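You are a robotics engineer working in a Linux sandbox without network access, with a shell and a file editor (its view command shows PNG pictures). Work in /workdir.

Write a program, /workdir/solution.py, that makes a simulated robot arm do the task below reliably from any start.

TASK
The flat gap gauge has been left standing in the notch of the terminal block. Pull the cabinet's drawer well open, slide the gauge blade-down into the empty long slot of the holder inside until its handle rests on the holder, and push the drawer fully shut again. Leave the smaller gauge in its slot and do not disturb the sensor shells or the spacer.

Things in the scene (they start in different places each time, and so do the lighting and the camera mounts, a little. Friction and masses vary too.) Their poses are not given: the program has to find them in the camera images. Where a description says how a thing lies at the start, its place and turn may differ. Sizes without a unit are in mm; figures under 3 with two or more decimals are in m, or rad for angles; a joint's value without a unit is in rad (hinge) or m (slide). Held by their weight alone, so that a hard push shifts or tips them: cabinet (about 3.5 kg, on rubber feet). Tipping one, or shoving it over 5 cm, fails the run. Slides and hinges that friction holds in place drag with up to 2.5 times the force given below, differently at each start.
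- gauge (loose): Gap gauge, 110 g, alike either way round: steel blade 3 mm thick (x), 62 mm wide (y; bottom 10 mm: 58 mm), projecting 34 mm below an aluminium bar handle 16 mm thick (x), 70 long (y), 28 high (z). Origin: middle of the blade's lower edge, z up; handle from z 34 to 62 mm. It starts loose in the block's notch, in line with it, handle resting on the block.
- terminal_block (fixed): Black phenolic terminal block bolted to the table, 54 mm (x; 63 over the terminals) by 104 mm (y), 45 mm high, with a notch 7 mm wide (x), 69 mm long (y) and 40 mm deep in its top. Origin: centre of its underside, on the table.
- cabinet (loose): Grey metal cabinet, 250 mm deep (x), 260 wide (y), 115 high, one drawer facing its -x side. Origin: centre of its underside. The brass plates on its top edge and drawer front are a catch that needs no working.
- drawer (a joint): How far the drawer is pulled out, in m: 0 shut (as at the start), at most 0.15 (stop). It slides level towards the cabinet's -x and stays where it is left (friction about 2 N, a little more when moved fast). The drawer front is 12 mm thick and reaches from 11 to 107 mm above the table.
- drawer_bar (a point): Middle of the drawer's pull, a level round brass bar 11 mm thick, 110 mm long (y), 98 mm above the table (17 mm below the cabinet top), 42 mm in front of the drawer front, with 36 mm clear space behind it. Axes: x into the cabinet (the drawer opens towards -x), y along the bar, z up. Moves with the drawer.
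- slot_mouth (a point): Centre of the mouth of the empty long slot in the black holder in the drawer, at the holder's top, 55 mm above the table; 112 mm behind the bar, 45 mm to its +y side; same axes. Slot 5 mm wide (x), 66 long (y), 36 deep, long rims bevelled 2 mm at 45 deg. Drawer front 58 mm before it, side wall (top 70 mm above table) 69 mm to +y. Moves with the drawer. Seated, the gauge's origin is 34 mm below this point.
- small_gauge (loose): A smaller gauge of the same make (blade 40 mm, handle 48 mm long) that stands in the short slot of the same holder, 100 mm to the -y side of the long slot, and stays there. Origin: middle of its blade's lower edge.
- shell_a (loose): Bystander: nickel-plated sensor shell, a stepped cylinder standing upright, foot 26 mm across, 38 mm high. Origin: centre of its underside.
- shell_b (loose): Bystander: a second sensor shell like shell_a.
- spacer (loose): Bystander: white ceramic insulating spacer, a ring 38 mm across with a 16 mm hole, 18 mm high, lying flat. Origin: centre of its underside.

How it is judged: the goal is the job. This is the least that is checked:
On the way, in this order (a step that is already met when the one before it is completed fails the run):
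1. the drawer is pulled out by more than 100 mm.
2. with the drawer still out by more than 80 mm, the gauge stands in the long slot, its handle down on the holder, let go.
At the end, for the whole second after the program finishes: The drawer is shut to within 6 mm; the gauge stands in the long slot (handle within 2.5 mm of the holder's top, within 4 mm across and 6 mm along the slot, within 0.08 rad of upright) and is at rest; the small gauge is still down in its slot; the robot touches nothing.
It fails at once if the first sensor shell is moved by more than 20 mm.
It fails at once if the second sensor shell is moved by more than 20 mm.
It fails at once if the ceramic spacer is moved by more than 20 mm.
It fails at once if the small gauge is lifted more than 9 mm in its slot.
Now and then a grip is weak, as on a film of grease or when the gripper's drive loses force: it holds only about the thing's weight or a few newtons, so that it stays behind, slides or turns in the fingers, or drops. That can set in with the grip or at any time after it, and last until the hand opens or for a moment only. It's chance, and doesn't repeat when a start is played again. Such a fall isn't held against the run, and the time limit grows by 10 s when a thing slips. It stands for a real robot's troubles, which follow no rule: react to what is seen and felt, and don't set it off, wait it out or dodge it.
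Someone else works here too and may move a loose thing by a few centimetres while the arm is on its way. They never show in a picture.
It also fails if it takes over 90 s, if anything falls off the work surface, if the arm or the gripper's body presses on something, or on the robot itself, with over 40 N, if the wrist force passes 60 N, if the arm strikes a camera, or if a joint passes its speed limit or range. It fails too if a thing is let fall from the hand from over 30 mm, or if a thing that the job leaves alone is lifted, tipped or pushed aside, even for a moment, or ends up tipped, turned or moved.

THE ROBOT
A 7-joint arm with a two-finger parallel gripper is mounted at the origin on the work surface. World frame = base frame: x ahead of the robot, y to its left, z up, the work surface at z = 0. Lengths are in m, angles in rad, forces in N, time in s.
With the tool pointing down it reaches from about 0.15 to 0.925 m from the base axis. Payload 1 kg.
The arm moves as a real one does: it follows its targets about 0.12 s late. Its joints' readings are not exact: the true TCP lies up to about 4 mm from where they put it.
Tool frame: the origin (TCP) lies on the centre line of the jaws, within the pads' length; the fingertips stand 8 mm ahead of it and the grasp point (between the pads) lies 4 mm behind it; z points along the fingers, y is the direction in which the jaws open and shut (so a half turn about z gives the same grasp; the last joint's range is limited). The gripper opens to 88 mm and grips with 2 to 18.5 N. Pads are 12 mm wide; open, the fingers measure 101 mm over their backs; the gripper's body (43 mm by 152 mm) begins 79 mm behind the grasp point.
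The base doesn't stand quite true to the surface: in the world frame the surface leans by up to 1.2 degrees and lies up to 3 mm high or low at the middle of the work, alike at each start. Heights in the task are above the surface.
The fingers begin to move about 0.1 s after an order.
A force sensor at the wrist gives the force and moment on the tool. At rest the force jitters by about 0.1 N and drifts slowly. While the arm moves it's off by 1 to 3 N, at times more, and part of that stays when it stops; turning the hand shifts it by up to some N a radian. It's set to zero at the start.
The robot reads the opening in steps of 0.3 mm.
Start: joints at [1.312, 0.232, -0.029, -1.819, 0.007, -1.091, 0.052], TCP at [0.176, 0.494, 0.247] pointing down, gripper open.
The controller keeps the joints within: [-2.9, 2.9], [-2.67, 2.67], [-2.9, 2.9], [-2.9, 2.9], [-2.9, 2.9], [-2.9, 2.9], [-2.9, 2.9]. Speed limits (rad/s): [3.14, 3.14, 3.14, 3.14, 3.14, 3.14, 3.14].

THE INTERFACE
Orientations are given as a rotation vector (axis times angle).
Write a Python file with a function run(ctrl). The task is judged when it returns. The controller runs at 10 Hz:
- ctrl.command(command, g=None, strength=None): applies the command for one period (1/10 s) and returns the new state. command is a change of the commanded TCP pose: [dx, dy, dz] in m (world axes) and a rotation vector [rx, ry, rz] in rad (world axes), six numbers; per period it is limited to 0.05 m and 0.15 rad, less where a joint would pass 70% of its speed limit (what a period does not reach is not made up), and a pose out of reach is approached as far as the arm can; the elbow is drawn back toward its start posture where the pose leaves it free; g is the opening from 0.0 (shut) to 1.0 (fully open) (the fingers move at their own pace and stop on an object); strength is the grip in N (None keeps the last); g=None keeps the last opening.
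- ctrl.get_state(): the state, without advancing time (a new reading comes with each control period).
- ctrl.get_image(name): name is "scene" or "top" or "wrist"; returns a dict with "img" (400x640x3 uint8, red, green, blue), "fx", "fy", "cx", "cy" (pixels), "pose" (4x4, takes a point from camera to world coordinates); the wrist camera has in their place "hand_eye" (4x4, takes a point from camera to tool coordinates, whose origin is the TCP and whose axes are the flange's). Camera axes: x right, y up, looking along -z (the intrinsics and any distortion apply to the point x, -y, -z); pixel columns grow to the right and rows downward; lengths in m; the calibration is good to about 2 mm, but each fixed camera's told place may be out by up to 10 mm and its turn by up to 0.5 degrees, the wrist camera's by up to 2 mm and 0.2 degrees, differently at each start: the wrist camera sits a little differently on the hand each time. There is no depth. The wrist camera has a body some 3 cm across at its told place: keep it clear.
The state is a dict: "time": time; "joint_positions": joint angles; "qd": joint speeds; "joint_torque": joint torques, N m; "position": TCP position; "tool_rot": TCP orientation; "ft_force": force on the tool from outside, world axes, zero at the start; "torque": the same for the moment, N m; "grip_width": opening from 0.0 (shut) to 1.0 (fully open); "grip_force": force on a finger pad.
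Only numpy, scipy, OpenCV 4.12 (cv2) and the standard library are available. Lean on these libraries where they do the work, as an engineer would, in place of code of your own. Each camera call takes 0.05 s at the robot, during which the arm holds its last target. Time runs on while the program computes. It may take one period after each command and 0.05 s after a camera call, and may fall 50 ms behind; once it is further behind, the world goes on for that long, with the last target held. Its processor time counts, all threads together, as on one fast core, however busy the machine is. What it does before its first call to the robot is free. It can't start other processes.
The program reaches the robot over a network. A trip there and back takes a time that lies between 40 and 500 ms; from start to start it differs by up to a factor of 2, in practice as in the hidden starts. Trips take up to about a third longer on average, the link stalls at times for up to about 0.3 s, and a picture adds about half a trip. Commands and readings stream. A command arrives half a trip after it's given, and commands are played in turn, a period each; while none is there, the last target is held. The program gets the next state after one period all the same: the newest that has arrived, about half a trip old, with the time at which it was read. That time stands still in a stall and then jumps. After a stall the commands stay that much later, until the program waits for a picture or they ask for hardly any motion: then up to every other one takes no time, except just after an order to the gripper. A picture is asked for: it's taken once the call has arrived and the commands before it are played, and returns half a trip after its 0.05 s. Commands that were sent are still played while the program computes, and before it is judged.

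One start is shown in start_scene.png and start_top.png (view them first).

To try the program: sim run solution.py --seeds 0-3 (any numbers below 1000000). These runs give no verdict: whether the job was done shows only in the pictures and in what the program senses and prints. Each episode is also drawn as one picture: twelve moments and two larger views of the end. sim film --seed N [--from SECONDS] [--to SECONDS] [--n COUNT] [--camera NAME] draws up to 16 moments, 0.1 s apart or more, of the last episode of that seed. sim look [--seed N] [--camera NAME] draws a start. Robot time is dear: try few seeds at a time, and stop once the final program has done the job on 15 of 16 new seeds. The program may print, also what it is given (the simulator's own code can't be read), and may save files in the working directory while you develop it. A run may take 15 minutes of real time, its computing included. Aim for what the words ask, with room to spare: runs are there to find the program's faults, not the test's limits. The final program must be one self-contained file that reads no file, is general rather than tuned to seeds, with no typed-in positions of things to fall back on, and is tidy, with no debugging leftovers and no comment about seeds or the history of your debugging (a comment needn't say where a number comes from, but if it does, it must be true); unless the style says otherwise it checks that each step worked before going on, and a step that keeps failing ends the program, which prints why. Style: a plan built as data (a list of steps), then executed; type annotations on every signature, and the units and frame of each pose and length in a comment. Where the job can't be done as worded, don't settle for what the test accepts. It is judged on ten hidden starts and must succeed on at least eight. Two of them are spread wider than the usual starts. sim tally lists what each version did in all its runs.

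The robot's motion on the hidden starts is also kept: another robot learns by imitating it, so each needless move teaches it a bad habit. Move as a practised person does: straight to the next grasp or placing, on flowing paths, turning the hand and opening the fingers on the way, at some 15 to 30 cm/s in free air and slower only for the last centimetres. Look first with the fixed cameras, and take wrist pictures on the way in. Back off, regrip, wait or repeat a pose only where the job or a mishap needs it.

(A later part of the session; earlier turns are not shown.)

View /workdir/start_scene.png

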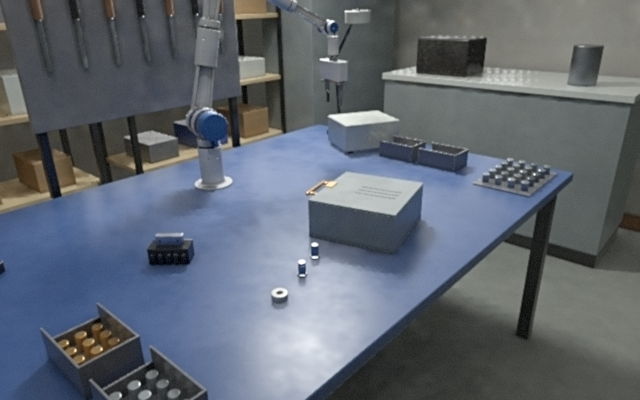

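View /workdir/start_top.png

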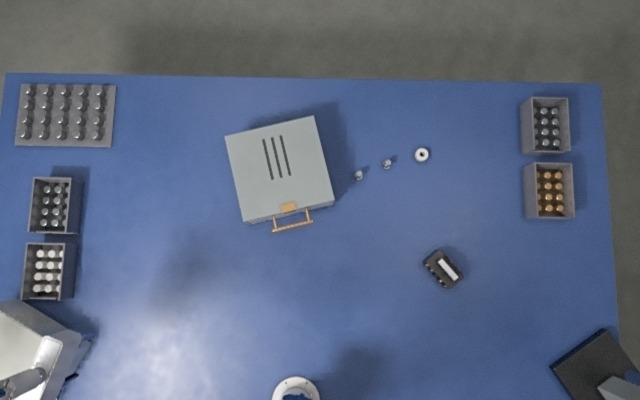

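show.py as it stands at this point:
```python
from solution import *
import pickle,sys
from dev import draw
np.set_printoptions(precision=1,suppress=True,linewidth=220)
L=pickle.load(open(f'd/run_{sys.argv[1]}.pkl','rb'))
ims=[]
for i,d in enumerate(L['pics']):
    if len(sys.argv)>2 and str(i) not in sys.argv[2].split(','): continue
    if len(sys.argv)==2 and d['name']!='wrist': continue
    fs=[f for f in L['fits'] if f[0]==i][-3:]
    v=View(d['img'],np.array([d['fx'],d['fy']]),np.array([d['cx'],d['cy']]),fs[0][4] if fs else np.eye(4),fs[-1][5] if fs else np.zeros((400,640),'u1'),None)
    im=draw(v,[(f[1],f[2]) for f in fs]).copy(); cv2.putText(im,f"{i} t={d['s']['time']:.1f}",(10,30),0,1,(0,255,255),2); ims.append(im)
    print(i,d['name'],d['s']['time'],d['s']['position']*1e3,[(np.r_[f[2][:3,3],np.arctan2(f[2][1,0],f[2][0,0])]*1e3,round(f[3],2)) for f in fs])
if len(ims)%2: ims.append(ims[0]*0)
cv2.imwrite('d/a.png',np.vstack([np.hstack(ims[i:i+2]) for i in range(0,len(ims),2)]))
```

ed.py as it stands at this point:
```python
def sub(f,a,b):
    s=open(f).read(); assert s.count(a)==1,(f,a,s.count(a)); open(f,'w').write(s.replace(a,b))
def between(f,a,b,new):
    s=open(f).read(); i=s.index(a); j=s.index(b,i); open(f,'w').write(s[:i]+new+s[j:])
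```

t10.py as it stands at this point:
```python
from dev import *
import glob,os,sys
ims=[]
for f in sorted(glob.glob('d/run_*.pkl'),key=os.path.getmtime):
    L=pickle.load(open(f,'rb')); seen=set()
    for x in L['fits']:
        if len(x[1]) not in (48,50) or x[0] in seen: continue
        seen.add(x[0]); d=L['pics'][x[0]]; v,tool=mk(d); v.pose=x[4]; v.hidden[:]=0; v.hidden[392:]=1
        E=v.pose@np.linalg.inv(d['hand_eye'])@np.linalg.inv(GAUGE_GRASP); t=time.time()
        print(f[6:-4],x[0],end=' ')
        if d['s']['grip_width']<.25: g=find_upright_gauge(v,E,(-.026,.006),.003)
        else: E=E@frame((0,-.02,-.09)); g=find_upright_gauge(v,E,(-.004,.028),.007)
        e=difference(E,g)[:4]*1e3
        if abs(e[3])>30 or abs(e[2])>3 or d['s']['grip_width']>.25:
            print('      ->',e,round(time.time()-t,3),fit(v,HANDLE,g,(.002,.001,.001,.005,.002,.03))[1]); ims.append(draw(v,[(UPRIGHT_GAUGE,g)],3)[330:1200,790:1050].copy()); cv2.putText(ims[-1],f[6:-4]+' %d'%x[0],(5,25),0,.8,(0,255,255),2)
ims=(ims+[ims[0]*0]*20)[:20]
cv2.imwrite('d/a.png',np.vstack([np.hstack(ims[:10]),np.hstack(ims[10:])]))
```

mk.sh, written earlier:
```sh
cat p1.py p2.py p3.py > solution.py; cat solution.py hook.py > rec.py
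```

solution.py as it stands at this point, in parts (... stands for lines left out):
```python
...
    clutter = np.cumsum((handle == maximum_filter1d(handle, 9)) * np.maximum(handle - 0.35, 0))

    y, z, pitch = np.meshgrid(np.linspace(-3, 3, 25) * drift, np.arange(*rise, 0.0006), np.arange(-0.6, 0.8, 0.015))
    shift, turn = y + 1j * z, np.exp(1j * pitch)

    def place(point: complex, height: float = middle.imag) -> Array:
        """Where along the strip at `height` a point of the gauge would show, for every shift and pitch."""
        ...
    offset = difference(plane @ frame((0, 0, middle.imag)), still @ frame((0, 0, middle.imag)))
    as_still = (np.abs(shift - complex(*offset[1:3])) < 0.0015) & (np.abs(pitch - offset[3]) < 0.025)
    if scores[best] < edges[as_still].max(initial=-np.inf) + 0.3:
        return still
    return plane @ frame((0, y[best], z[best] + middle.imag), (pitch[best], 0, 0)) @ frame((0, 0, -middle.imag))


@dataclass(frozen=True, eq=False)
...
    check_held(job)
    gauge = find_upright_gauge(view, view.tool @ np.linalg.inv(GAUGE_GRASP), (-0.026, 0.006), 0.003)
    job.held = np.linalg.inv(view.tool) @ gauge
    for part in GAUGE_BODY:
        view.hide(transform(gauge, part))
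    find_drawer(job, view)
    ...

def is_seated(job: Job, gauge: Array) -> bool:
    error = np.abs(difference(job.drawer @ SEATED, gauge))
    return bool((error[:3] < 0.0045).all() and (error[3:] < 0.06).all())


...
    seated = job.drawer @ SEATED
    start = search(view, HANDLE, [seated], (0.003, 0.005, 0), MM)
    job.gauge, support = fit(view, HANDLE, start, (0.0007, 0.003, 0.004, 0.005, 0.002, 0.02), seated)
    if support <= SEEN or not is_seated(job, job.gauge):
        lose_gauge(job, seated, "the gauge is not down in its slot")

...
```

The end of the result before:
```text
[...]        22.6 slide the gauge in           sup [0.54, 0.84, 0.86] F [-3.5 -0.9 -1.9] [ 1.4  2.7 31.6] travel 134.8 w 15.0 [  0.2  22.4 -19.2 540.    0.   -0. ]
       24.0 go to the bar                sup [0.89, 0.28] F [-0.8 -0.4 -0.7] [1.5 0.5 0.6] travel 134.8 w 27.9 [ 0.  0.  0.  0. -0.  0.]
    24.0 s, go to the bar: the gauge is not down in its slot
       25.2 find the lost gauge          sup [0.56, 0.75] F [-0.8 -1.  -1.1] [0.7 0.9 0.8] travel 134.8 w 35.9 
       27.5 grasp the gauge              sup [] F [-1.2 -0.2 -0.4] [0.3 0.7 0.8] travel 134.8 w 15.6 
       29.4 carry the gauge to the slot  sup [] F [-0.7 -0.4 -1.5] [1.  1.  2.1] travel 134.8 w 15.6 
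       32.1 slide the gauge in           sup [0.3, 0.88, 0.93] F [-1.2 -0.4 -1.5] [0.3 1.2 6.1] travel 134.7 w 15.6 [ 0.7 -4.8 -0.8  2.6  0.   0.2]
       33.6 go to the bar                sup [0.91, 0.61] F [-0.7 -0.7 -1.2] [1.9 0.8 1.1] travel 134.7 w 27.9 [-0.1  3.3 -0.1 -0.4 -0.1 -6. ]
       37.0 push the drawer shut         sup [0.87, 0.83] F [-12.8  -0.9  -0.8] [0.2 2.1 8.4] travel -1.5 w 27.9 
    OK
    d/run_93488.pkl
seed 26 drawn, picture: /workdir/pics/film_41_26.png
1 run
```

```bash
cd /workdir; python3 show.py 93488 4,5,8,9,10,11
```

View /workdir/d/a.png

```text
4 wrist 13.3833 [505.  135.6 151.5] [(array([504.5, 138.2, 100.2, 242.6]), 0.47), (array([403.2,  82.6,   0.8, 245. ]), 0.83), (array([533.3, 114.5,   0.7, 246.3]), 0.91)]
5 wrist 16.65 [500.7 152.8 163.3] [(array([509.9, 119.3, 128.7, 245.5]), 0.36), (array([402.9,  83.2,   0.2, 249. ]), 0.88), (array([533.4, 115.5,   0.9, 246.9]), 0.9)]
8 wrist 23.9917 [404.3  82.9 146.5] [(array([404.5,  81.5,   0.9, 245.7]), 0.89), (array([501.1, 158.5,  25.2, 240.3]), 0.28)]
9 wrist 25.2 [497.3 171.2 160.3] [(array([503.9, 152.4,  20.6, 245.2]), 0.56), (array([491.7, 198.8,  47.2, 264. ]), 0.75)]
10 wrist 30.0083 [507.1 134.6 152.7] [(array([508.8, 130.8, 103.7, 245.5]), 0.3), (array([402.6,  79.4,   1.2, 240.5]), 0.88), (array([533.5, 111.3,   0.9, 240. ]), 0.93)]
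11 wrist 33.5583 [403.8  80.6 145.7] [(array([404.2,  80.9,   0.8, 244.9]), 0.91), (array([501.1, 154.8,  21.9, 238.9]), 0.61)]
```

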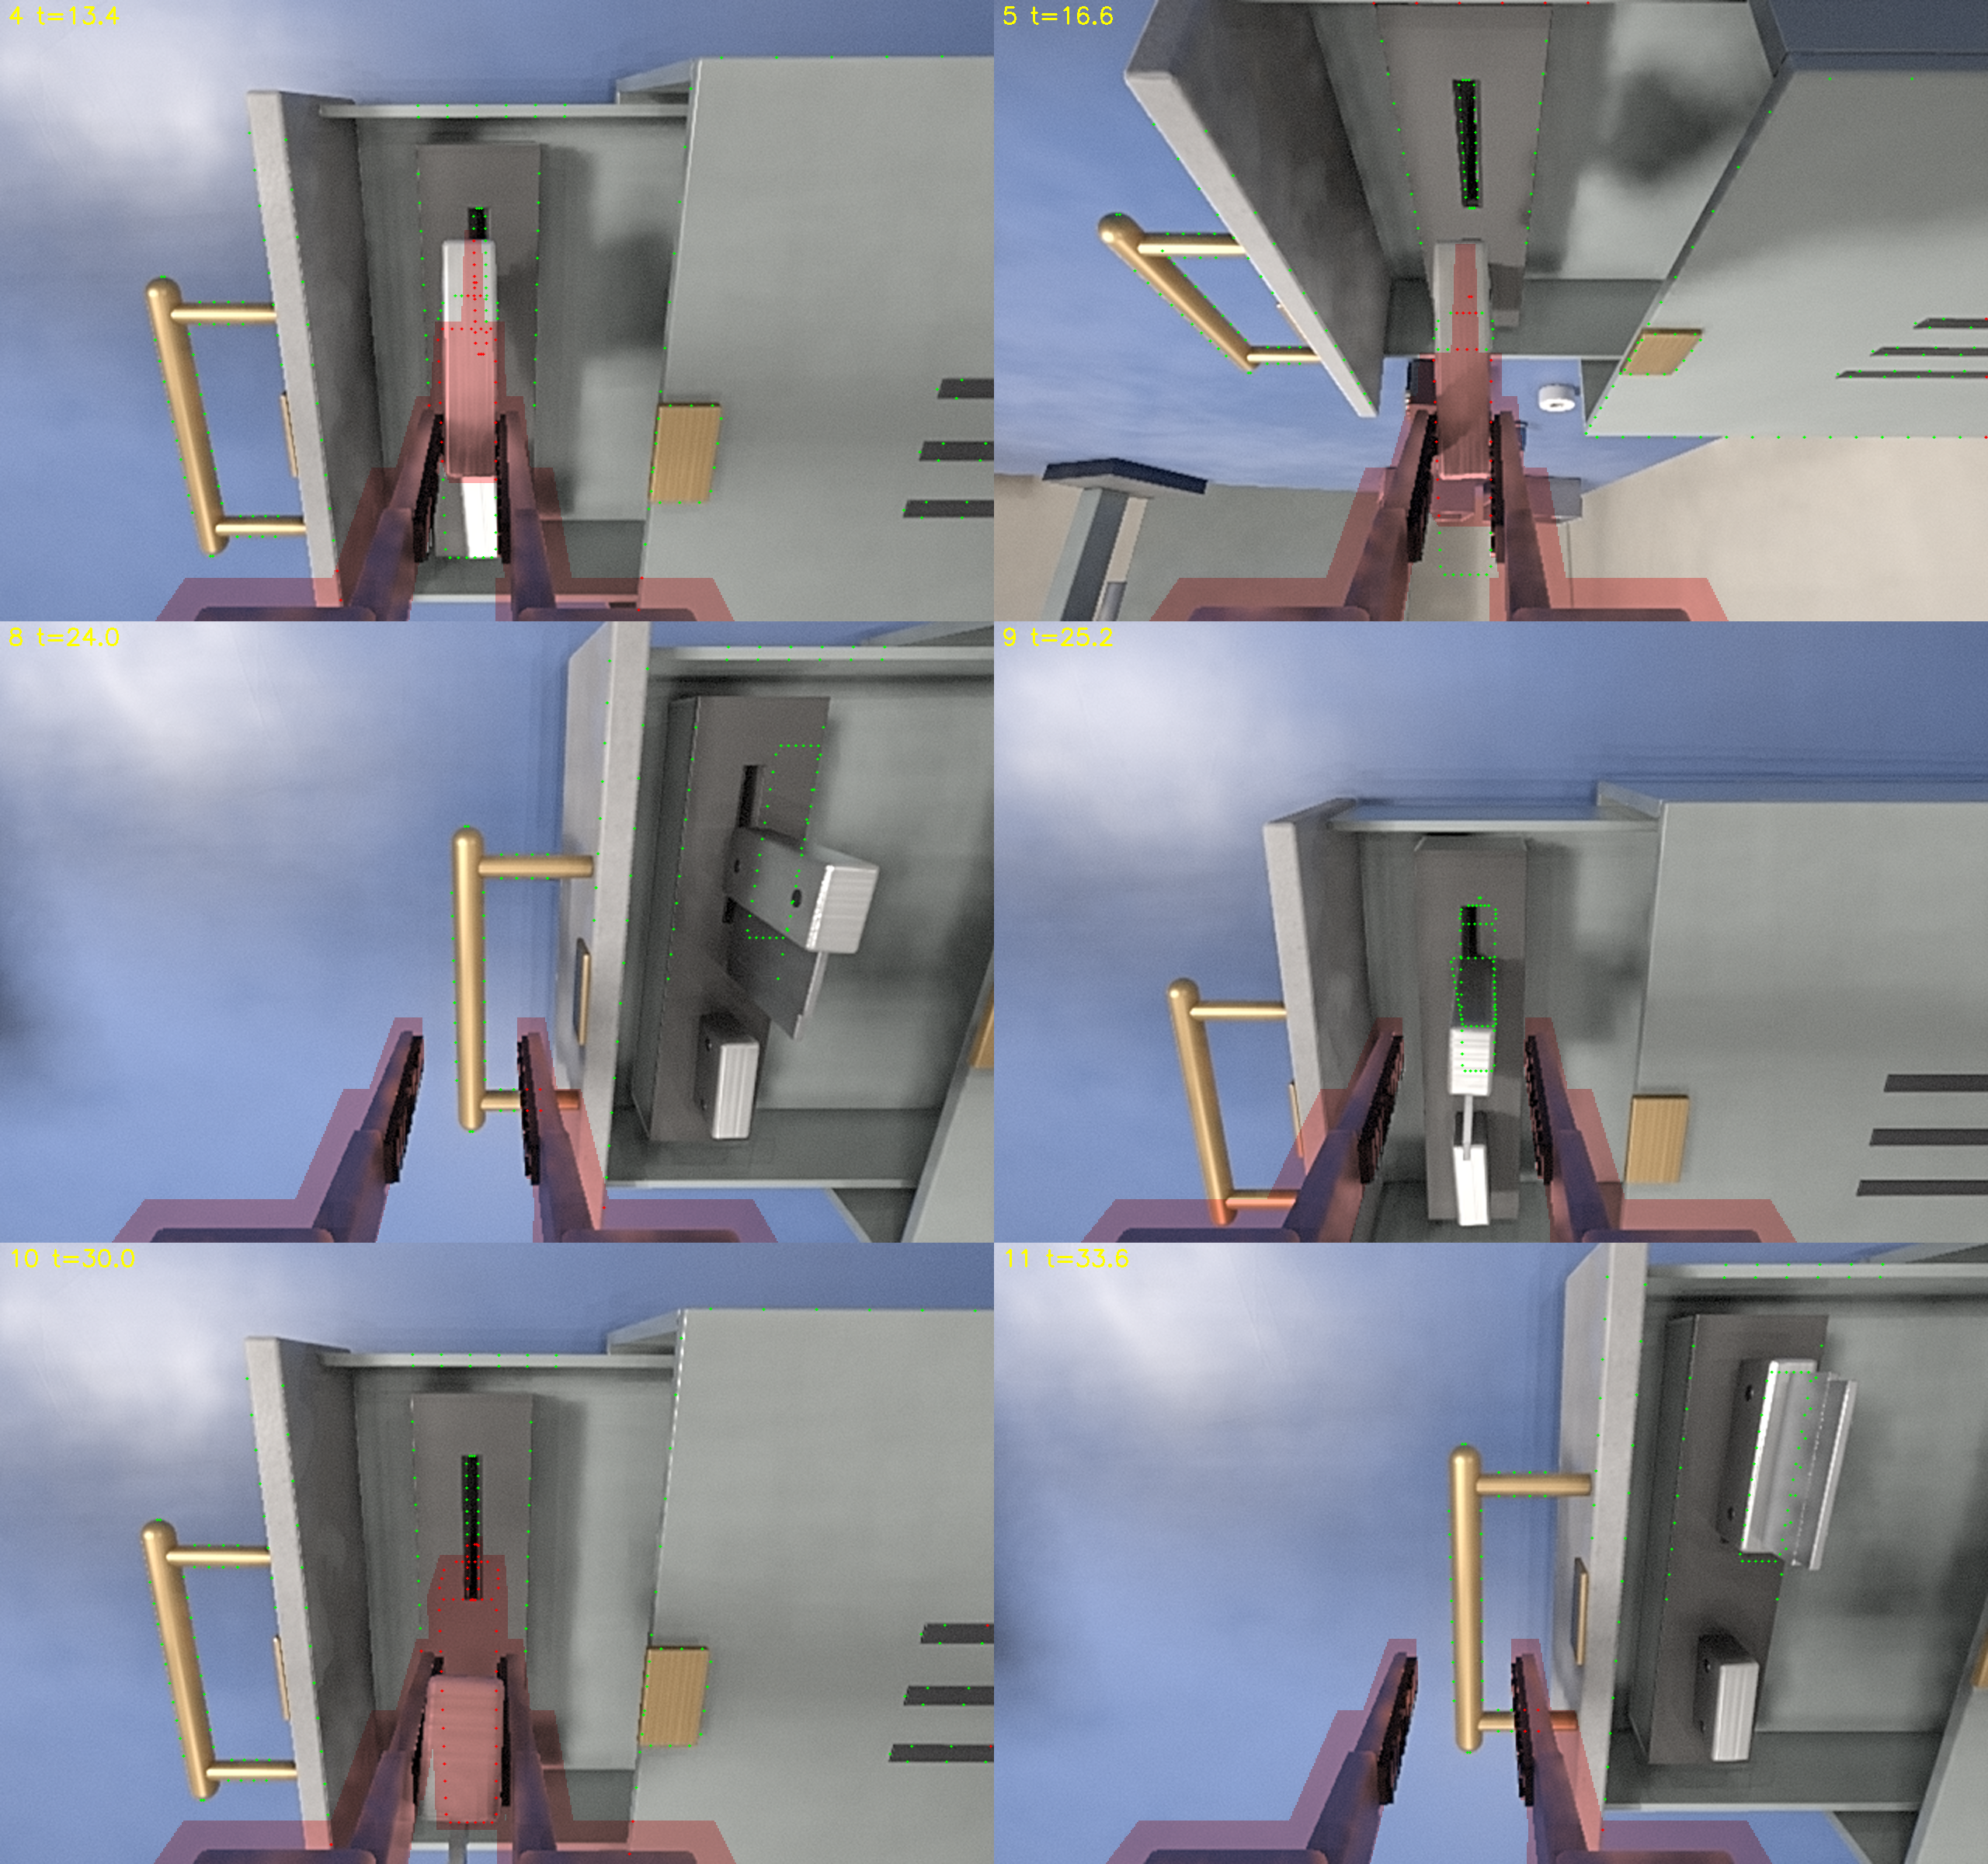

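```bash
cd /workdir; python3 - <<'E'
from ed import *
sub('p1.py',"    shift, turn = y + 1j * z, np.exp(1j * pitch)\n","""    turn = np.exp(1j * pitch)
    shift = y + 0.5j * z * (1 + turn)   # of the handle's middle; the pads' contact, about which it turns, moves half as far
""")
sub('p1.py',"plane @ frame((0, y[best], z[best] + middle.imag), (pitch[best], 0, 0)) @ frame((0, 0, -middle.imag))","""plane @ frame((0, origin.real, origin.imag), (pitch[best], 0, 0))""")
sub('p1.py',"        return still\n","        return still\n    origin = middle + shift[best] - middle * turn[best]\n")
sub('p3.py',"    for part in GAUGE_BODY:","""    if abs(difference(np.linalg.inv(GAUGE_GRASP), job.held)[3]) > 0.45:
        raise StepFailed("the gauge has turned too far in the fingers to be put in", final=True)
    for part in GAUGE_BODY:""")
sub('p3.py',"if support <= SEEN or not is_seated(job, job.gauge):","if support <= SURE or not is_seated(job, job.gauge):")
sub('p3.py',"(error[:3] < 0.0045).all()","(error[:3] < (0.003, 0.003, 0.004)).all()")
E
sh mk.sh; python3 t10.py | grep -e '->' | sed -E 's/([0-9]\.[0-9]{2})[0-9]+/\1/g'; awk 'length>118{print FILENAME": "FNR": "length}' solution.py; cat solution.py | sed -n '/the job$/,$p'
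```

View /workdir/d/a.png

```text
87025 4       -> [  -0.62  -18.    -15.17 -255.  ] 0.05 1.0
71130 3 82480 3 69854 3 79141 3 72417 3 63198 3 14401 3 25079 3 11416 3 79925 3 32577 3 98486 3 53138 3 14160 3 54089 3       -> [ 2.14 -0.7   0.2   4.02] 0.03 1.0
54089 4 84673 5       -> [-0.38  1.64  4.33  6.01] 0.04 0.86
97904 5       -> [ 0.93 -0.01  5.62  5.34] 0.04 0.97
21285 5 9114 6 94584 3       -> [ -0.2    7.53 -13.25 165.  ] 0.04 0.83
93485 3 93485 4 93485 5       -> [ -0.47  34.86   1.23 705.  ] 0.04 0.72
93485 6       -> [ -0.23  25.5    3.86 540.  ] 0.04 0.72
93485 7 68646 3       -> [-1.34  1.31 -0.18  2.98] 0.03 1.0
68646 4 93488 3 93488 4       -> [  0.78  38.94   8.61 795.  ] 0.04 0.80
93488 5       -> [  0.87  29.94  17.85 765.  ] 0.04 0.72
93488 6       -> [  0.39  27.54 -12.09 420.  ] 0.03 0.72
93488 7       -> [  0.24  29.77  -7.19 615.  ] 0.03 0.61
93488 9       -> [  2.81  47.49  19.81 750.  ] 0.04 0.69
solution.py: 346: 124
solution.py: 393: 120
solution.py: 921: 119
solution.py: 1025: 121
# ----------------------------------------------------------------------------------- the job

JAWS_ACROSS = frame(turn=(0, 0, np.pi / 2)) @ DOWN      # tool down, jaws along a thing's x, camera on its +y
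BAR_GRASP = frame((0, 0, 0.094)) @ JAWS_ACROSS          # tool in the drawer frame
GAUGE_GRASP = frame((0, 0, 0.048)) @ JAWS_ACROSS        # tool in the gauge frame
HALF_TURN = frame(turn=(0, 0, np.pi))
SEATED = frame((0.112, 0.045, 0.021))                   # the gauge at rest in the drawer frame
GAUGE_BODY = (box((-9.5, 9.5), (-36, 36), (33, 63)), box((-2.5, 2.5), (-31.5, 31.5), (-1, 34)))

BLADE = 0.034           # m, blade below the handle
BAR_THICKNESS, HANDLE_THICKNESS = 0.011, 0.016          # m
APPROACH_OPENING, PUSH_OPENING = 0.036, 0.028           # m between the pads
PULL_OUT, OPEN_ENOUGH, SHUT_ENOUGH = 0.138, 0.115, 0.002    # m of drawer travel
CLEAR_HEIGHT = 0.135    # m above the table: over the cabinet and everything else on it
WRIST_RANGE = 2.7       # rad of `wrist_turn` that the last joint is sure to manage
SEEN, SURE = 0.5, 0.7   # share of a model's edges found: enough to go on, enough to look no further
BUMP = 6.0              # N, more than the sensor errs by in motion


class Place(Enum):
    """Where the gauge is."""
    NOTCH = auto()      # standing in the block, not yet seen from close by
    UPRIGHT = auto()    # standing at a measured pose, to be picked up
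    HAND = auto()
    SLOT = auto()
    LOST = auto()
    UPSIDE_DOWN = auto()    # on the table at a measured pose, blade up
    TOPPLED = auto()        # on the table at a measured pose, blade level


@dataclass
class Job:
    """The arm and what is known so far."""
    arm: Arm
    place: Place = Place.NOTCH
    drawer: Array = field(default_factory=frame)    # drawer to world
    case: Array = field(default_factory=frame)      # case to world
    block: Array = field(default_factory=frame)     # block to world
    gauge: Array = field(default_factory=frame)     # gauge to world, as last known out of the hand
    held: Array = field(default_factory=frame)      # gauge to tool, while it is in the hand
    lie: Lie = FLAT                                 # how the gauge rests after a fall
    misses: int = 0                                 # times the blade has missed the slot

    @property
    def travel(self) -> float:
        """How far (m) the drawer is out."""
        return float(difference(self.drawer, self.case)[0])

    def bumped(self) -> bool:
        return bool(np.linalg.norm(self.arm.force) > BUMP)

    def hand_empty(self) -> bool:
        return self.arm.width < HANDLE_THICKNESS - 0.004


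def require(condition: bool, why: str, resume: str | None = None) -> None:
    if not condition:
        raise StepFailed(why, resume)


def lose_gauge(job: Job, where: Array, why: str) -> NoReturn:
    """Fail the step with the gauge out of the hand, somewhere around the pose `where`."""
    job.place, job.gauge = Place.LOST, where
    raise StepFailed(why, resume="find the lost gauge")


def check_held(job: Job) -> None:
    if job.hand_empty():
        lose_gauge(job, job.arm.target @ job.held, "the gauge slipped out of the fingers")


def find_drawer(job: Job, view: View, slot_empty: bool = True) -> None:
    """Update the drawer's pose, and the case's with it, should the cabinet have been moved."""
    travel = job.travel
    inside = np.vstack([TRAY, SLOT]) if slot_empty else TRAY
    model = SHUT_CABINET if travel < SHUT_ENOUGH else np.vstack([PULL, inside[inside[:, 0] < 0.034 + travel]])
    drawer, support = locate(view, model, job.drawer, 0.05, 0.1)
    if support < SURE:
        drawer, support = max((drawer, support), locate(view, model, job.drawer, 0.1, 0.4), key=lambda f: f[1])
    require(support > SEEN, "the drawer is not to be seen")
    job.drawer, job.case = drawer, drawer @ frame((travel, 0, 0))


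def find_along_slide(view: View, model: Array, guess: Array, reach: float) -> tuple[Array, float]:
    """Find a part of the cabinet that is known but for a shift of up to `reach` (m) along its x."""
    start = search(view, model, [guess], (reach, 0, 0), MM)
    return fit(view, model, start, (0.01, 0.001, 0.0005, 0.001, 0.001, 0.002))


def measure_travel(job: Job, view: View) -> None:
    """Measure the case's place along the slide from the drawer's known pose, if enough of it shows."""
    case, support = find_along_slide(view, CASE, job.case, 0.04)
    if support > SEEN:
        job.case = case


def over_the_top(start: Array, end: Array, height: float, speed: float = FREE) -> list[Waypoint]:
    """A route between two tool poses that rises to `height` (m, world z) first if it starts lower."""
    rise = height - start[2, 3]
    if rise < 0.003 or np.linalg.norm((end - start)[:2, 3]) < 0.008:
        return [Waypoint(end, speed)]
    return [Waypoint(raised(start, rise + 0.008), speed, blend=0.03), Waypoint(end, speed)]


def descend(job: Job, grasp: Array, clearance: float, speed: float = 0.1) -> None:
    """Bring the open fingers down to a tool pose, the last `clearance` (m) straight; back off if they bump."""
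    arm = job.arm
    arm.tare = arm.state["ft_force"]
    route = [Waypoint(raised(grasp, clearance), NEAR, blend=0.02), Waypoint(grasp, speed)]
    if not arm.move(route, job.bumped):
        arm.relax()
        arm.move([Waypoint(raised(arm.target, clearance), NEAR)])
        raise StepFailed("the fingers ran into something on the way down")


def close_on(job: Job, thickness: float, what: str) -> None:
    """Grip something of this thickness (m); open again if the fingers find anything else."""
    arm = job.arm
    opening = arm.opening
    arm.grip()
    if not arm.wait(lambda: abs(arm.width - thickness) < 0.003, 3):
        arm.release(opening)
        raise StepFailed(f"the fingers did not close on {what}")


def survey(job: Job) -> None:
    """Find the cabinet and the block with the top camera."""
    (drawer, drawer_support), (block, block_support) = survey_table(job.arm.look("top"))
    require(drawer_support > SEEN, "the top camera does not show the cabinet")
    require(block_support > SEEN, "the top camera does not show the block with the gauge")
    job.drawer = job.case = drawer
    job.block, job.gauge = block, block @ IN_NOTCH


def grasp_bar(job: Job) -> None:
    arm = job.arm
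    arm.opening = APPROACH_OPENING
    lookout = job.drawer @ frame((-0.005, 0.015, 0.062)) @ BAR_GRASP
    arm.move(over_the_top(arm.target, lookout, CLEAR_HEIGHT))
    find_drawer(job, arm.look())
    descend(job, job.drawer @ BAR_GRASP, 0.04)
    close_on(job, BAR_THICKNESS, "the bar")


def pull_open(job: Job) -> None:
    arm = job.arm
    slide, start = job.drawer[:3, 0], arm.target

    def stuck() -> bool:
        return bool(arm.force @ slide > 20)

    if not arm.move([Waypoint(frame((job.travel - PULL_OUT) * slide) @ start, 0.17)], stuck,
                    give=0.00004 * (np.eye(3) - np.outer(slide, slide))):
        arm.relax()
    arm.wait(lambda: arm.lag < 0.02, 6)
    slack = (arm.width - BAR_THICKNESS) / 2     # m by which the bar has pried the fingers apart
    arm.release(APPROACH_OPENING)
    job.drawer = frame((slide @ (arm.pose - start)[:3, 3] + slack) * slide) @ job.drawer
    require(slack > -0.002, "the bar slipped out of the fingers", resume="grasp the bar")
    require(job.travel > OPEN_ENOUGH, "the drawer is not well open", resume="grasp the bar")


def facing(thing: Array, near: Array) -> Array:
    """Of a symmetric thing's pose and its half turn, the one whose grasp is least turned from a tool pose."""
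    def effort(pose: Array) -> float:
        grasp = pose @ JAWS_ACROSS
        if abs(wrist_turn(grasp)) > WRIST_RANGE:
            return np.inf
        return abs(to_coordinates(grasp)[3] - to_coordinates(near)[3])

    return min((thing, thing @ HALF_TURN), key=effort)


def approach_gauge(job: Job) -> None:
    """Go to the block and measure how the gauge stands in the notch."""
    arm = job.arm
    arm.opening = APPROACH_OPENING
    block = facing(job.block, job.drawer @ BAR_GRASP)
    arm.move(over_the_top(arm.target, raised(block @ IN_NOTCH @ GAUGE_GRASP, 0.075), CLEAR_HEIGHT))
    view = arm.look()
    block, support = locate(view, LOADED_BLOCK, block, 0.035, 0.1)
    if support > SEEN:
        job.block = block
        start = search(view, HANDLE, [block @ IN_NOTCH], (0.003, 0.005, 0), MM)
        job.gauge, support = fit(view, HANDLE, start, (0.003, 0.004, 0.0005, 0.001, 0.001, 0.02))
    if support <= SEEN:
        lose_gauge(job, job.block @ IN_NOTCH, "the gauge is not down in the notch")
    job.place = Place.UPRIGHT


def grasp_gauge(job: Job) -> None:
    try:
        descend(job, job.gauge @ GAUGE_GRASP, 0.045)
        close_on(job, HANDLE_THICKNESS, "the gauge's handle")
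    except StepFailed as failure:
        lose_gauge(job, job.gauge, str(failure))
    job.place, job.held = Place.HAND, np.linalg.inv(GAUGE_GRASP)


def holding(job: Job, gauge: Array) -> Array:
    """The tool pose that puts the held gauge at this pose."""
    return gauge @ np.linalg.inv(job.held)


def slot_lookout(job: Job) -> Array:
    """The tool pose from which the held gauge and the slot are seen together, just short of the slot."""
    return holding(job, job.drawer @ SEATED @ frame((0, -0.018, BLADE + 0.048)))


def carry_gauge(job: Job) -> None:
    arm = job.arm
    start, lookout = arm.target, slot_lookout(job)
    height = CLEAR_HEIGHT + GAUGE_GRASP[2, 3]
    route = [Waypoint(raised(start, BLADE + 0.006), 0.16)]
    if np.linalg.norm((lookout - start)[:2, 3]) > 0.05:
        route += [Waypoint(raised(start, height - start[2, 3]), blend=0.07),
                  Waypoint(raised(lookout, height - lookout[2, 3]), blend=0.035)]
    arm.move([*route, Waypoint(lookout, NEAR)], job.hand_empty)
    check_held(job)


def insert_gauge(job: Job) -> None:
    """Line the blade up with the slot, both measured in one picture, and lower it until the handle lands."""
    arm = job.arm
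    view = arm.look()
    check_held(job)
    gauge = find_upright_gauge(view, view.tool @ np.linalg.inv(GAUGE_GRASP), (-0.026, 0.006), 0.003)
    job.held = np.linalg.inv(view.tool) @ gauge
    if abs(difference(np.linalg.inv(GAUGE_GRASP), job.held)[3]) > 0.45:
        raise StepFailed("the gauge has turned too far in the fingers to be put in", final=True)
    for part in GAUGE_BODY:
        view.hide(transform(gauge, part))
    find_drawer(job, view)
    measure_travel(job, view)
    require(job.travel > OPEN_ENOUGH - 0.01, "the drawer is no longer well open")
    along = (0, 0, -0.004, 0.004)[job.misses % 4]       # m: a miss is aimed anew, then to either side
    seat, up = holding(job, job.drawer @ SEATED @ frame((0, along, 0))), job.drawer[:3, 2]

    def at(height: float) -> Array:
        return frame(height * up) @ seat

    def above_seat() -> float:
        return float(up @ (arm.pose - seat)[:3, 3])

    def stop() -> bool:
        return bool(arm.force @ up > (2.5 if above_seat() < 0.005 else 4.5)) or job.hand_empty()

    arm.tare = arm.state["ft_force"]
    route = [Waypoint(at(BLADE + 0.028), 0.1, blend=0.02), Waypoint(at(BLADE + 0.006), 0.1),
             Waypoint(at(BLADE - 0.005), FINE), Waypoint(at(0.002), 0.06), Waypoint(at(-0.004), 0.012)]
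    arm.move(route, stop, lead=0.032)
    check_held(job)
    if above_seat() > BLADE - 0.009:    # any lower, and it is the handle that has landed
        job.misses += 1
        arm.move([Waypoint(at(BLADE + 0.02), NEAR, blend=0.02), Waypoint(slot_lookout(job), NEAR)])
        raise StepFailed("the blade missed the slot")
    arm.release(PUSH_OPENING)
    job.place = Place.SLOT


def is_seated(job: Job, gauge: Array) -> bool:
    error = np.abs(difference(job.drawer @ SEATED, gauge))
    return bool((error[:3] < (0.003, 0.003, 0.004)).all() and (error[3:] < 0.06).all())


def approach_bar(job: Job) -> None:
    """Go back over the bar, and check from there that the gauge is down in its slot."""
    arm = job.arm
    require(job.place is Place.SLOT, "the gauge has not been put in its slot", resume="find the lost gauge")
    arm.opening = PUSH_OPENING
    arm.move(over_the_top(arm.target, raised(job.drawer @ BAR_GRASP, 0.05), CLEAR_HEIGHT))
    view = arm.look()
    find_drawer(job, view, slot_empty=False)
    seated = job.drawer @ SEATED
    start = search(view, HANDLE, [seated], (0.003, 0.005, 0), MM)
    job.gauge, support = fit(view, HANDLE, start, (0.0007, 0.003, 0.004, 0.005, 0.002, 0.02), seated)
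    if support <= SURE or not is_seated(job, job.gauge):
        lose_gauge(job, seated, "the gauge is not down in its slot")


def push_shut(job: Job) -> None:
    """Straddle the bar and push it with the outer finger's pad until the drawer meets its stop."""
    arm = job.arm
    slide, play = job.case[:3, 0], (PUSH_OPENING - BAR_THICKNESS) / 2
    straddle = job.drawer @ frame((play / 3, 0, 0)) @ BAR_GRASP
    descend(job, straddle, 0.035)
    shut = job.drawer @ frame((job.travel + play, 0, 0)) @ BAR_GRASP

    def stopped() -> bool:
        near_stop = slide @ (shut - arm.pose)[:3, 3] < 0.005
        return bool(-arm.force @ slide > (9 if near_stop else 18))

    if arm.move([Waypoint(frame(-0.004 * slide) @ shut, 0.17), Waypoint(frame(0.006 * slide) @ shut, 0.025)], stopped):
        arm.wait(stopped, 3)
    clear = frame((slide @ (arm.pose - shut)[:3, 3] - 0.006) * slide) @ shut
    arm.move([Waypoint(clear, NEAR, blend=0.004), Waypoint(raised(clear, 0.06))])
    view = arm.look()
    job.case, case_support = locate(view, CASE, job.case, 0.012, 0.05)
    job.drawer, support = find_along_slide(view, PULL, job.case, 0.15)
    require(min(support, case_support) > SEEN, "the cabinet is not to be seen")
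    require(job.travel < SHUT_ENOUGH, "the drawer is not shut")


# ------------------------------------------------------------------------------ after a slip

def find_standing_gauge(job: Job, rest: Array) -> bool:
    """Look whether the gauge stands at or askew above a resting pose in the notch or the slot."""
    arm = job.arm
    arm.move(over_the_top(arm.target, rest @ frame((0, 0.02, 0.09)) @ GAUGE_GRASP, CLEAR_HEIGHT))
    view = arm.look()
    gauge = find_upright_gauge(view, rest, (-0.004, 0.028), 0.007)
    _, support = fit(view, HANDLE, gauge, (0.002, 0.001, 0.001, 0.005, 0.002, 0.03))
    if support <= SEEN:
        return False
    job.gauge, job.place = gauge, Place.SLOT if is_seated(job, gauge) else Place.UPRIGHT
    return True


def obstacles(job: Job) -> list[tuple[Array, Array]]:
    """Block, case, tray, drawer front, pull and small gauge: a pose and a box (own frame) for each."""
    return [(job.block, box((-32, 32), (-52, 52), (0, 45))), (job.case, box((42, 292), (-130, 130), (0, 118))),
            (job.drawer, box((54, 200), (-119, 119), (0, 72))), (job.drawer, box((42, 54), (-125, 125), (0, 107))),
            (job.drawer, box((-6, 42), (-61, 61), (0, 104))), (job.drawer, box((104, 120), (-80, -30), (0, 84)))]


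def find_gauge(job: Job) -> None:
    """Look for the gauge in the notch or the slot if it was lost there, and else on the table."""
    arm = job.arm
    arm.opening = APPROACH_OPENING
    for rest in (job.block @ IN_NOTCH, job.drawer @ SEATED):
        if np.linalg.norm((rest - job.gauge)[:2, 3]) < 0.06 and find_standing_gauge(job, rest):
            return
    arm.opening = FULL_OPENING
    x, y = job.gauge[:2, 3]
    landmarks = np.array([job.block[:3, 3], job.drawer[:3, 3]])
    table = np.average(landmarks[:, 2], weights=1 / (np.linalg.norm(landmarks[:, :2] - (x, y), axis=1) + 0.01))
    camera = frame((x, y, 0.38), (0, 0, np.arctan2(job.drawer[1, 0], job.drawer[0, 0])))    # looking straight down
    arm.reach(over_the_top(arm.target, camera @ np.linalg.inv(arm.hand_eye), CLEAR_HEIGHT))
    view = arm.look()
    for pose, corners in obstacles(job):
        view.hide(transform(pose, corners * 1.03))
    score, job.lie, spot = find_fallen_gauge(view, frame((x, y, table)))
    require(score > 0.5, "the gauge is neither in the notch or the slot nor clear to see on the table")
    job.gauge, job.place = spot @ job.lie.gauge, Place.UPSIDE_DOWN if job.lie is BLADE_UP else Place.TOPPLED


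def has_room(job: Job, tool: Array, width: float) -> bool:
    """Whether the hand in this pose, open around `width` (m), keeps clear of the block and the cabinet."""
    backs = width / 2 / MM + 22
    extents = [((-7, 7), (-backs, backs), (-80, 0)), ((-22, 22), (-76, 76), (-140, -83)),  # mm, tool frame: fingers,
               ((69, 99), (-8, 23), (-155, -125)), ((-40, 40), (-40, 40), (-260, -140))]   # body, camera, wrist
    points = transform(tool, np.vstack([box(*(np.linspace(*span, 7) for span in part)) for part in extents]))
    for pose, corners in obstacles(job):
        local = transform(np.linalg.inv(pose), points)
        if ((local > corners.min(axis=0) - 0.004) & (local < corners.max(axis=0) + 0.004)).all(axis=1).any():
            return False
    return True


def quarter_turns(job: Job, lie: Lie, gauge: Array, goals: Sequence[Array]) -> list[tuple[Array, Array]]:
    """Ways to take a fallen gauge to one of some poses a quarter turn on, the easiest first.

    The hand leans one way to pick it up and the other way to put it down; each way is these two tool poses.
    """
    spot, sides, ways = gauge @ np.linalg.inv(lie.gauge), (np.eye(4), HALF_TURN), []
    for lean, side, spin, goal in product((45, 35), sides if lie is BLADE_UP else sides[:1], sides, goals):
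        hand = frame((-0.004, 0, lie.grip_height), (0, -np.radians(lean), 0)) @ DOWN @ frame((0, 0, 0.004)) @ spin
        way = spot @ side @ hand, goal @ np.linalg.inv(lie.gauge) @ hand
        twist = max(abs(wrist_turn(tool)) for tool in way)
        if twist < WRIST_RANGE - 0.3 and all(has_room(job, tool, lie.width) for tool in way):
            ways.append((round(twist, 1), way))
    return [way for _, way in sorted(ways, key=lambda entry: entry[0])]


def notch_poses(job: Job) -> list[Array]:
    """The gauge at rest in the notch, either way round."""
    return [job.block @ IN_NOTCH, job.block @ HALF_TURN @ IN_NOTCH]


def pick_up_fallen(job: Job, goals: Sequence[Array]) -> Array:
    """Pick up the fallen gauge, turn it and hold it over one of the goals; return the tool pose there."""
    arm, lie = job.arm, job.lie
    ways = quarter_turns(job, lie, job.gauge, goals)
    if not ways:
        raise StepFailed("the hand has no room to pick up the gauge where it fell", final=True)
    grasp, put = ways[0]
    arm.opening = min(lie.width + 0.026, FULL_OPENING)
    height = CLEAR_HEIGHT + 0.045
    require(arm.reach(over_the_top(arm.target, raised(grasp, CLEAR_HEIGHT - grasp[2, 3]), height)),
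            "the arm cannot lean the hand over the gauge")
    try:
        descend(job, grasp, 0.06, 0.06)
        close_on(job, lie.width, "the fallen gauge")
    except StepFailed as failure:
        lose_gauge(job, job.gauge, str(failure))
    arrived = arm.reach([Waypoint(raised(grasp, height - grasp[2, 3]), blend=0.04),
                         Waypoint(raised(put, height - put[2, 3]), 0.16, blend=0.04), Waypoint(raised(put, 0.05), NEAR)])
    if arm.width < lie.width - 0.004:
        lose_gauge(job, arm.target, "the gauge slipped out of the fingers")
    if not arrived:
        raise StepFailed("the arm cannot turn the gauge", final=True)
    return put


def lower(job: Job, goal: Array) -> float:
    """Go slowly down to a tool pose or until something is felt; return the height (m) left to go."""
    arm = job.arm
    arm.tare = arm.state["ft_force"]

    def felt() -> bool:
        return bool(arm.force[2] > 3)

    if not arm.move([Waypoint(goal, FINE)], felt, lead=0.014):
        arm.relax()
    arm.wait(lambda: arm.lag < 0.003, 4)
    return float(arm.pose[2, 3] - goal[2, 3])


def let_go_of_fallen(job: Job) -> None:
    """Open the fingers, rise, and straighten the hand slowly: the wrist may pass its stretched posture."""
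    arm = job.arm
    arm.release(min(job.lie.width + 0.02, FULL_OPENING))
    clear = raised(arm.target, CLEAR_HEIGHT + 0.02 - arm.target[2, 3])
    upright = from_coordinates(np.r_[to_coordinates(clear)[:4], 0, 0, 0])
    arm.reach([Waypoint(clear, NEAR, blend=0.02), Waypoint(upright, NEAR)])


def turn_onto_end(job: Job) -> None:
    """Pick up the gauge that stands blade up, and set it down in the same place on its end."""
    spot = job.gauge @ np.linalg.inv(BLADE_UP.gauge)
    ends = [pose @ ON_END.gauge for pose in turned(spot, np.pi, np.pi / 6)]
    goals = [end @ HALF_TURN for end in ends if quarter_turns(job, ON_END, end, notch_poses(job))]
    lower(job, pick_up_fallen(job, goals))
    let_go_of_fallen(job)
    job.place = Place.LOST


def stand_in_notch(job: Job) -> None:
    """Pick up the toppled gauge and stand it in the notch, feeling for the notch if need be."""
    arm = job.arm
    put = pick_up_fallen(job, notch_poses(job))
    lean = unit(put[:3, 2] * (1, 1, 0))     # the one direction in which the fingers do not centre the gauge
    for offset in (0, 0.004, -0.004, 0.008, -0.008, 0.012, -0.012):     # m
        aim = frame(offset * lean) @ put
        arm.move([Waypoint(raised(arm.target, aim[2, 3] + BLADE + 0.01 - arm.target[2, 3]), NEAR, blend=0.003),
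                  Waypoint(raised(aim, BLADE + 0.01), 0.06)])
        if lower(job, raised(aim, 0.004)) < 0.016:
            let_go_of_fallen(job)
            job.place = Place.NOTCH
            return
    raise StepFailed("the blade does not go into the notch", final=True)


# ---------------------------------------------------------------------------------- the plan

@dataclass(frozen=True)
class Step:
    name: str
    action: Callable[[Job], None]
    only_if: Place | None = None    # the step is passed over unless the gauge is here
    tries: int = 3


def make_plan() -> list[Step]:
    return [
        Step("survey the table", survey),
        Step("grasp the bar", grasp_bar),
        Step("pull the drawer open", pull_open),
        Step("find the lost gauge", find_gauge, only_if=Place.LOST, tries=2),
        Step("turn it onto its end", turn_onto_end, only_if=Place.UPSIDE_DOWN, tries=2),
        Step("find it again", find_gauge, only_if=Place.LOST, tries=2),
        Step("stand it in the notch", stand_in_notch, only_if=Place.TOPPLED, tries=2),
        Step("go to the gauge", approach_gauge, only_if=Place.NOTCH),
        Step("grasp the gauge", grasp_gauge, only_if=Place.UPRIGHT),
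        Step("carry the gauge to the slot", carry_gauge, only_if=Place.HAND, tries=4),
        Step("slide the gauge in", insert_gauge, only_if=Place.HAND, tries=5),
        Step("go to the bar", approach_bar),
        Step("push the drawer shut", push_shut),
    ]


def execute(plan: Sequence[Step], job: Job) -> bool:
    """Carry out the steps in turn, going back where a failed one says; give up on one that keeps failing."""
    names = [step.name for step in plan]
    failures = dict.fromkeys(names, 0)
    index = 0
    while index < len(plan):
        step = plan[index]
        try:
            if step.only_if in (None, job.place):
                step.action(job)
            index += 1
        except StepFailed as failure:
            failures[step.name] += 1
            print(f"{job.arm.state['time']:.1f} s, {step.name}: {failure}")
            if failure.final or failures[step.name] >= step.tries:
                print(f"Giving up on '{step.name}' after {failures[step.name]} failure(s): {failure}")
                return False
            index = names.index(failure.resume or step.name)
    return True


def run(ctrl: Any) -> None:
    if execute(make_plan(), Job(Arm(ctrl))):
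        print("Done: the gauge is in its slot and the drawer is shut.")
```

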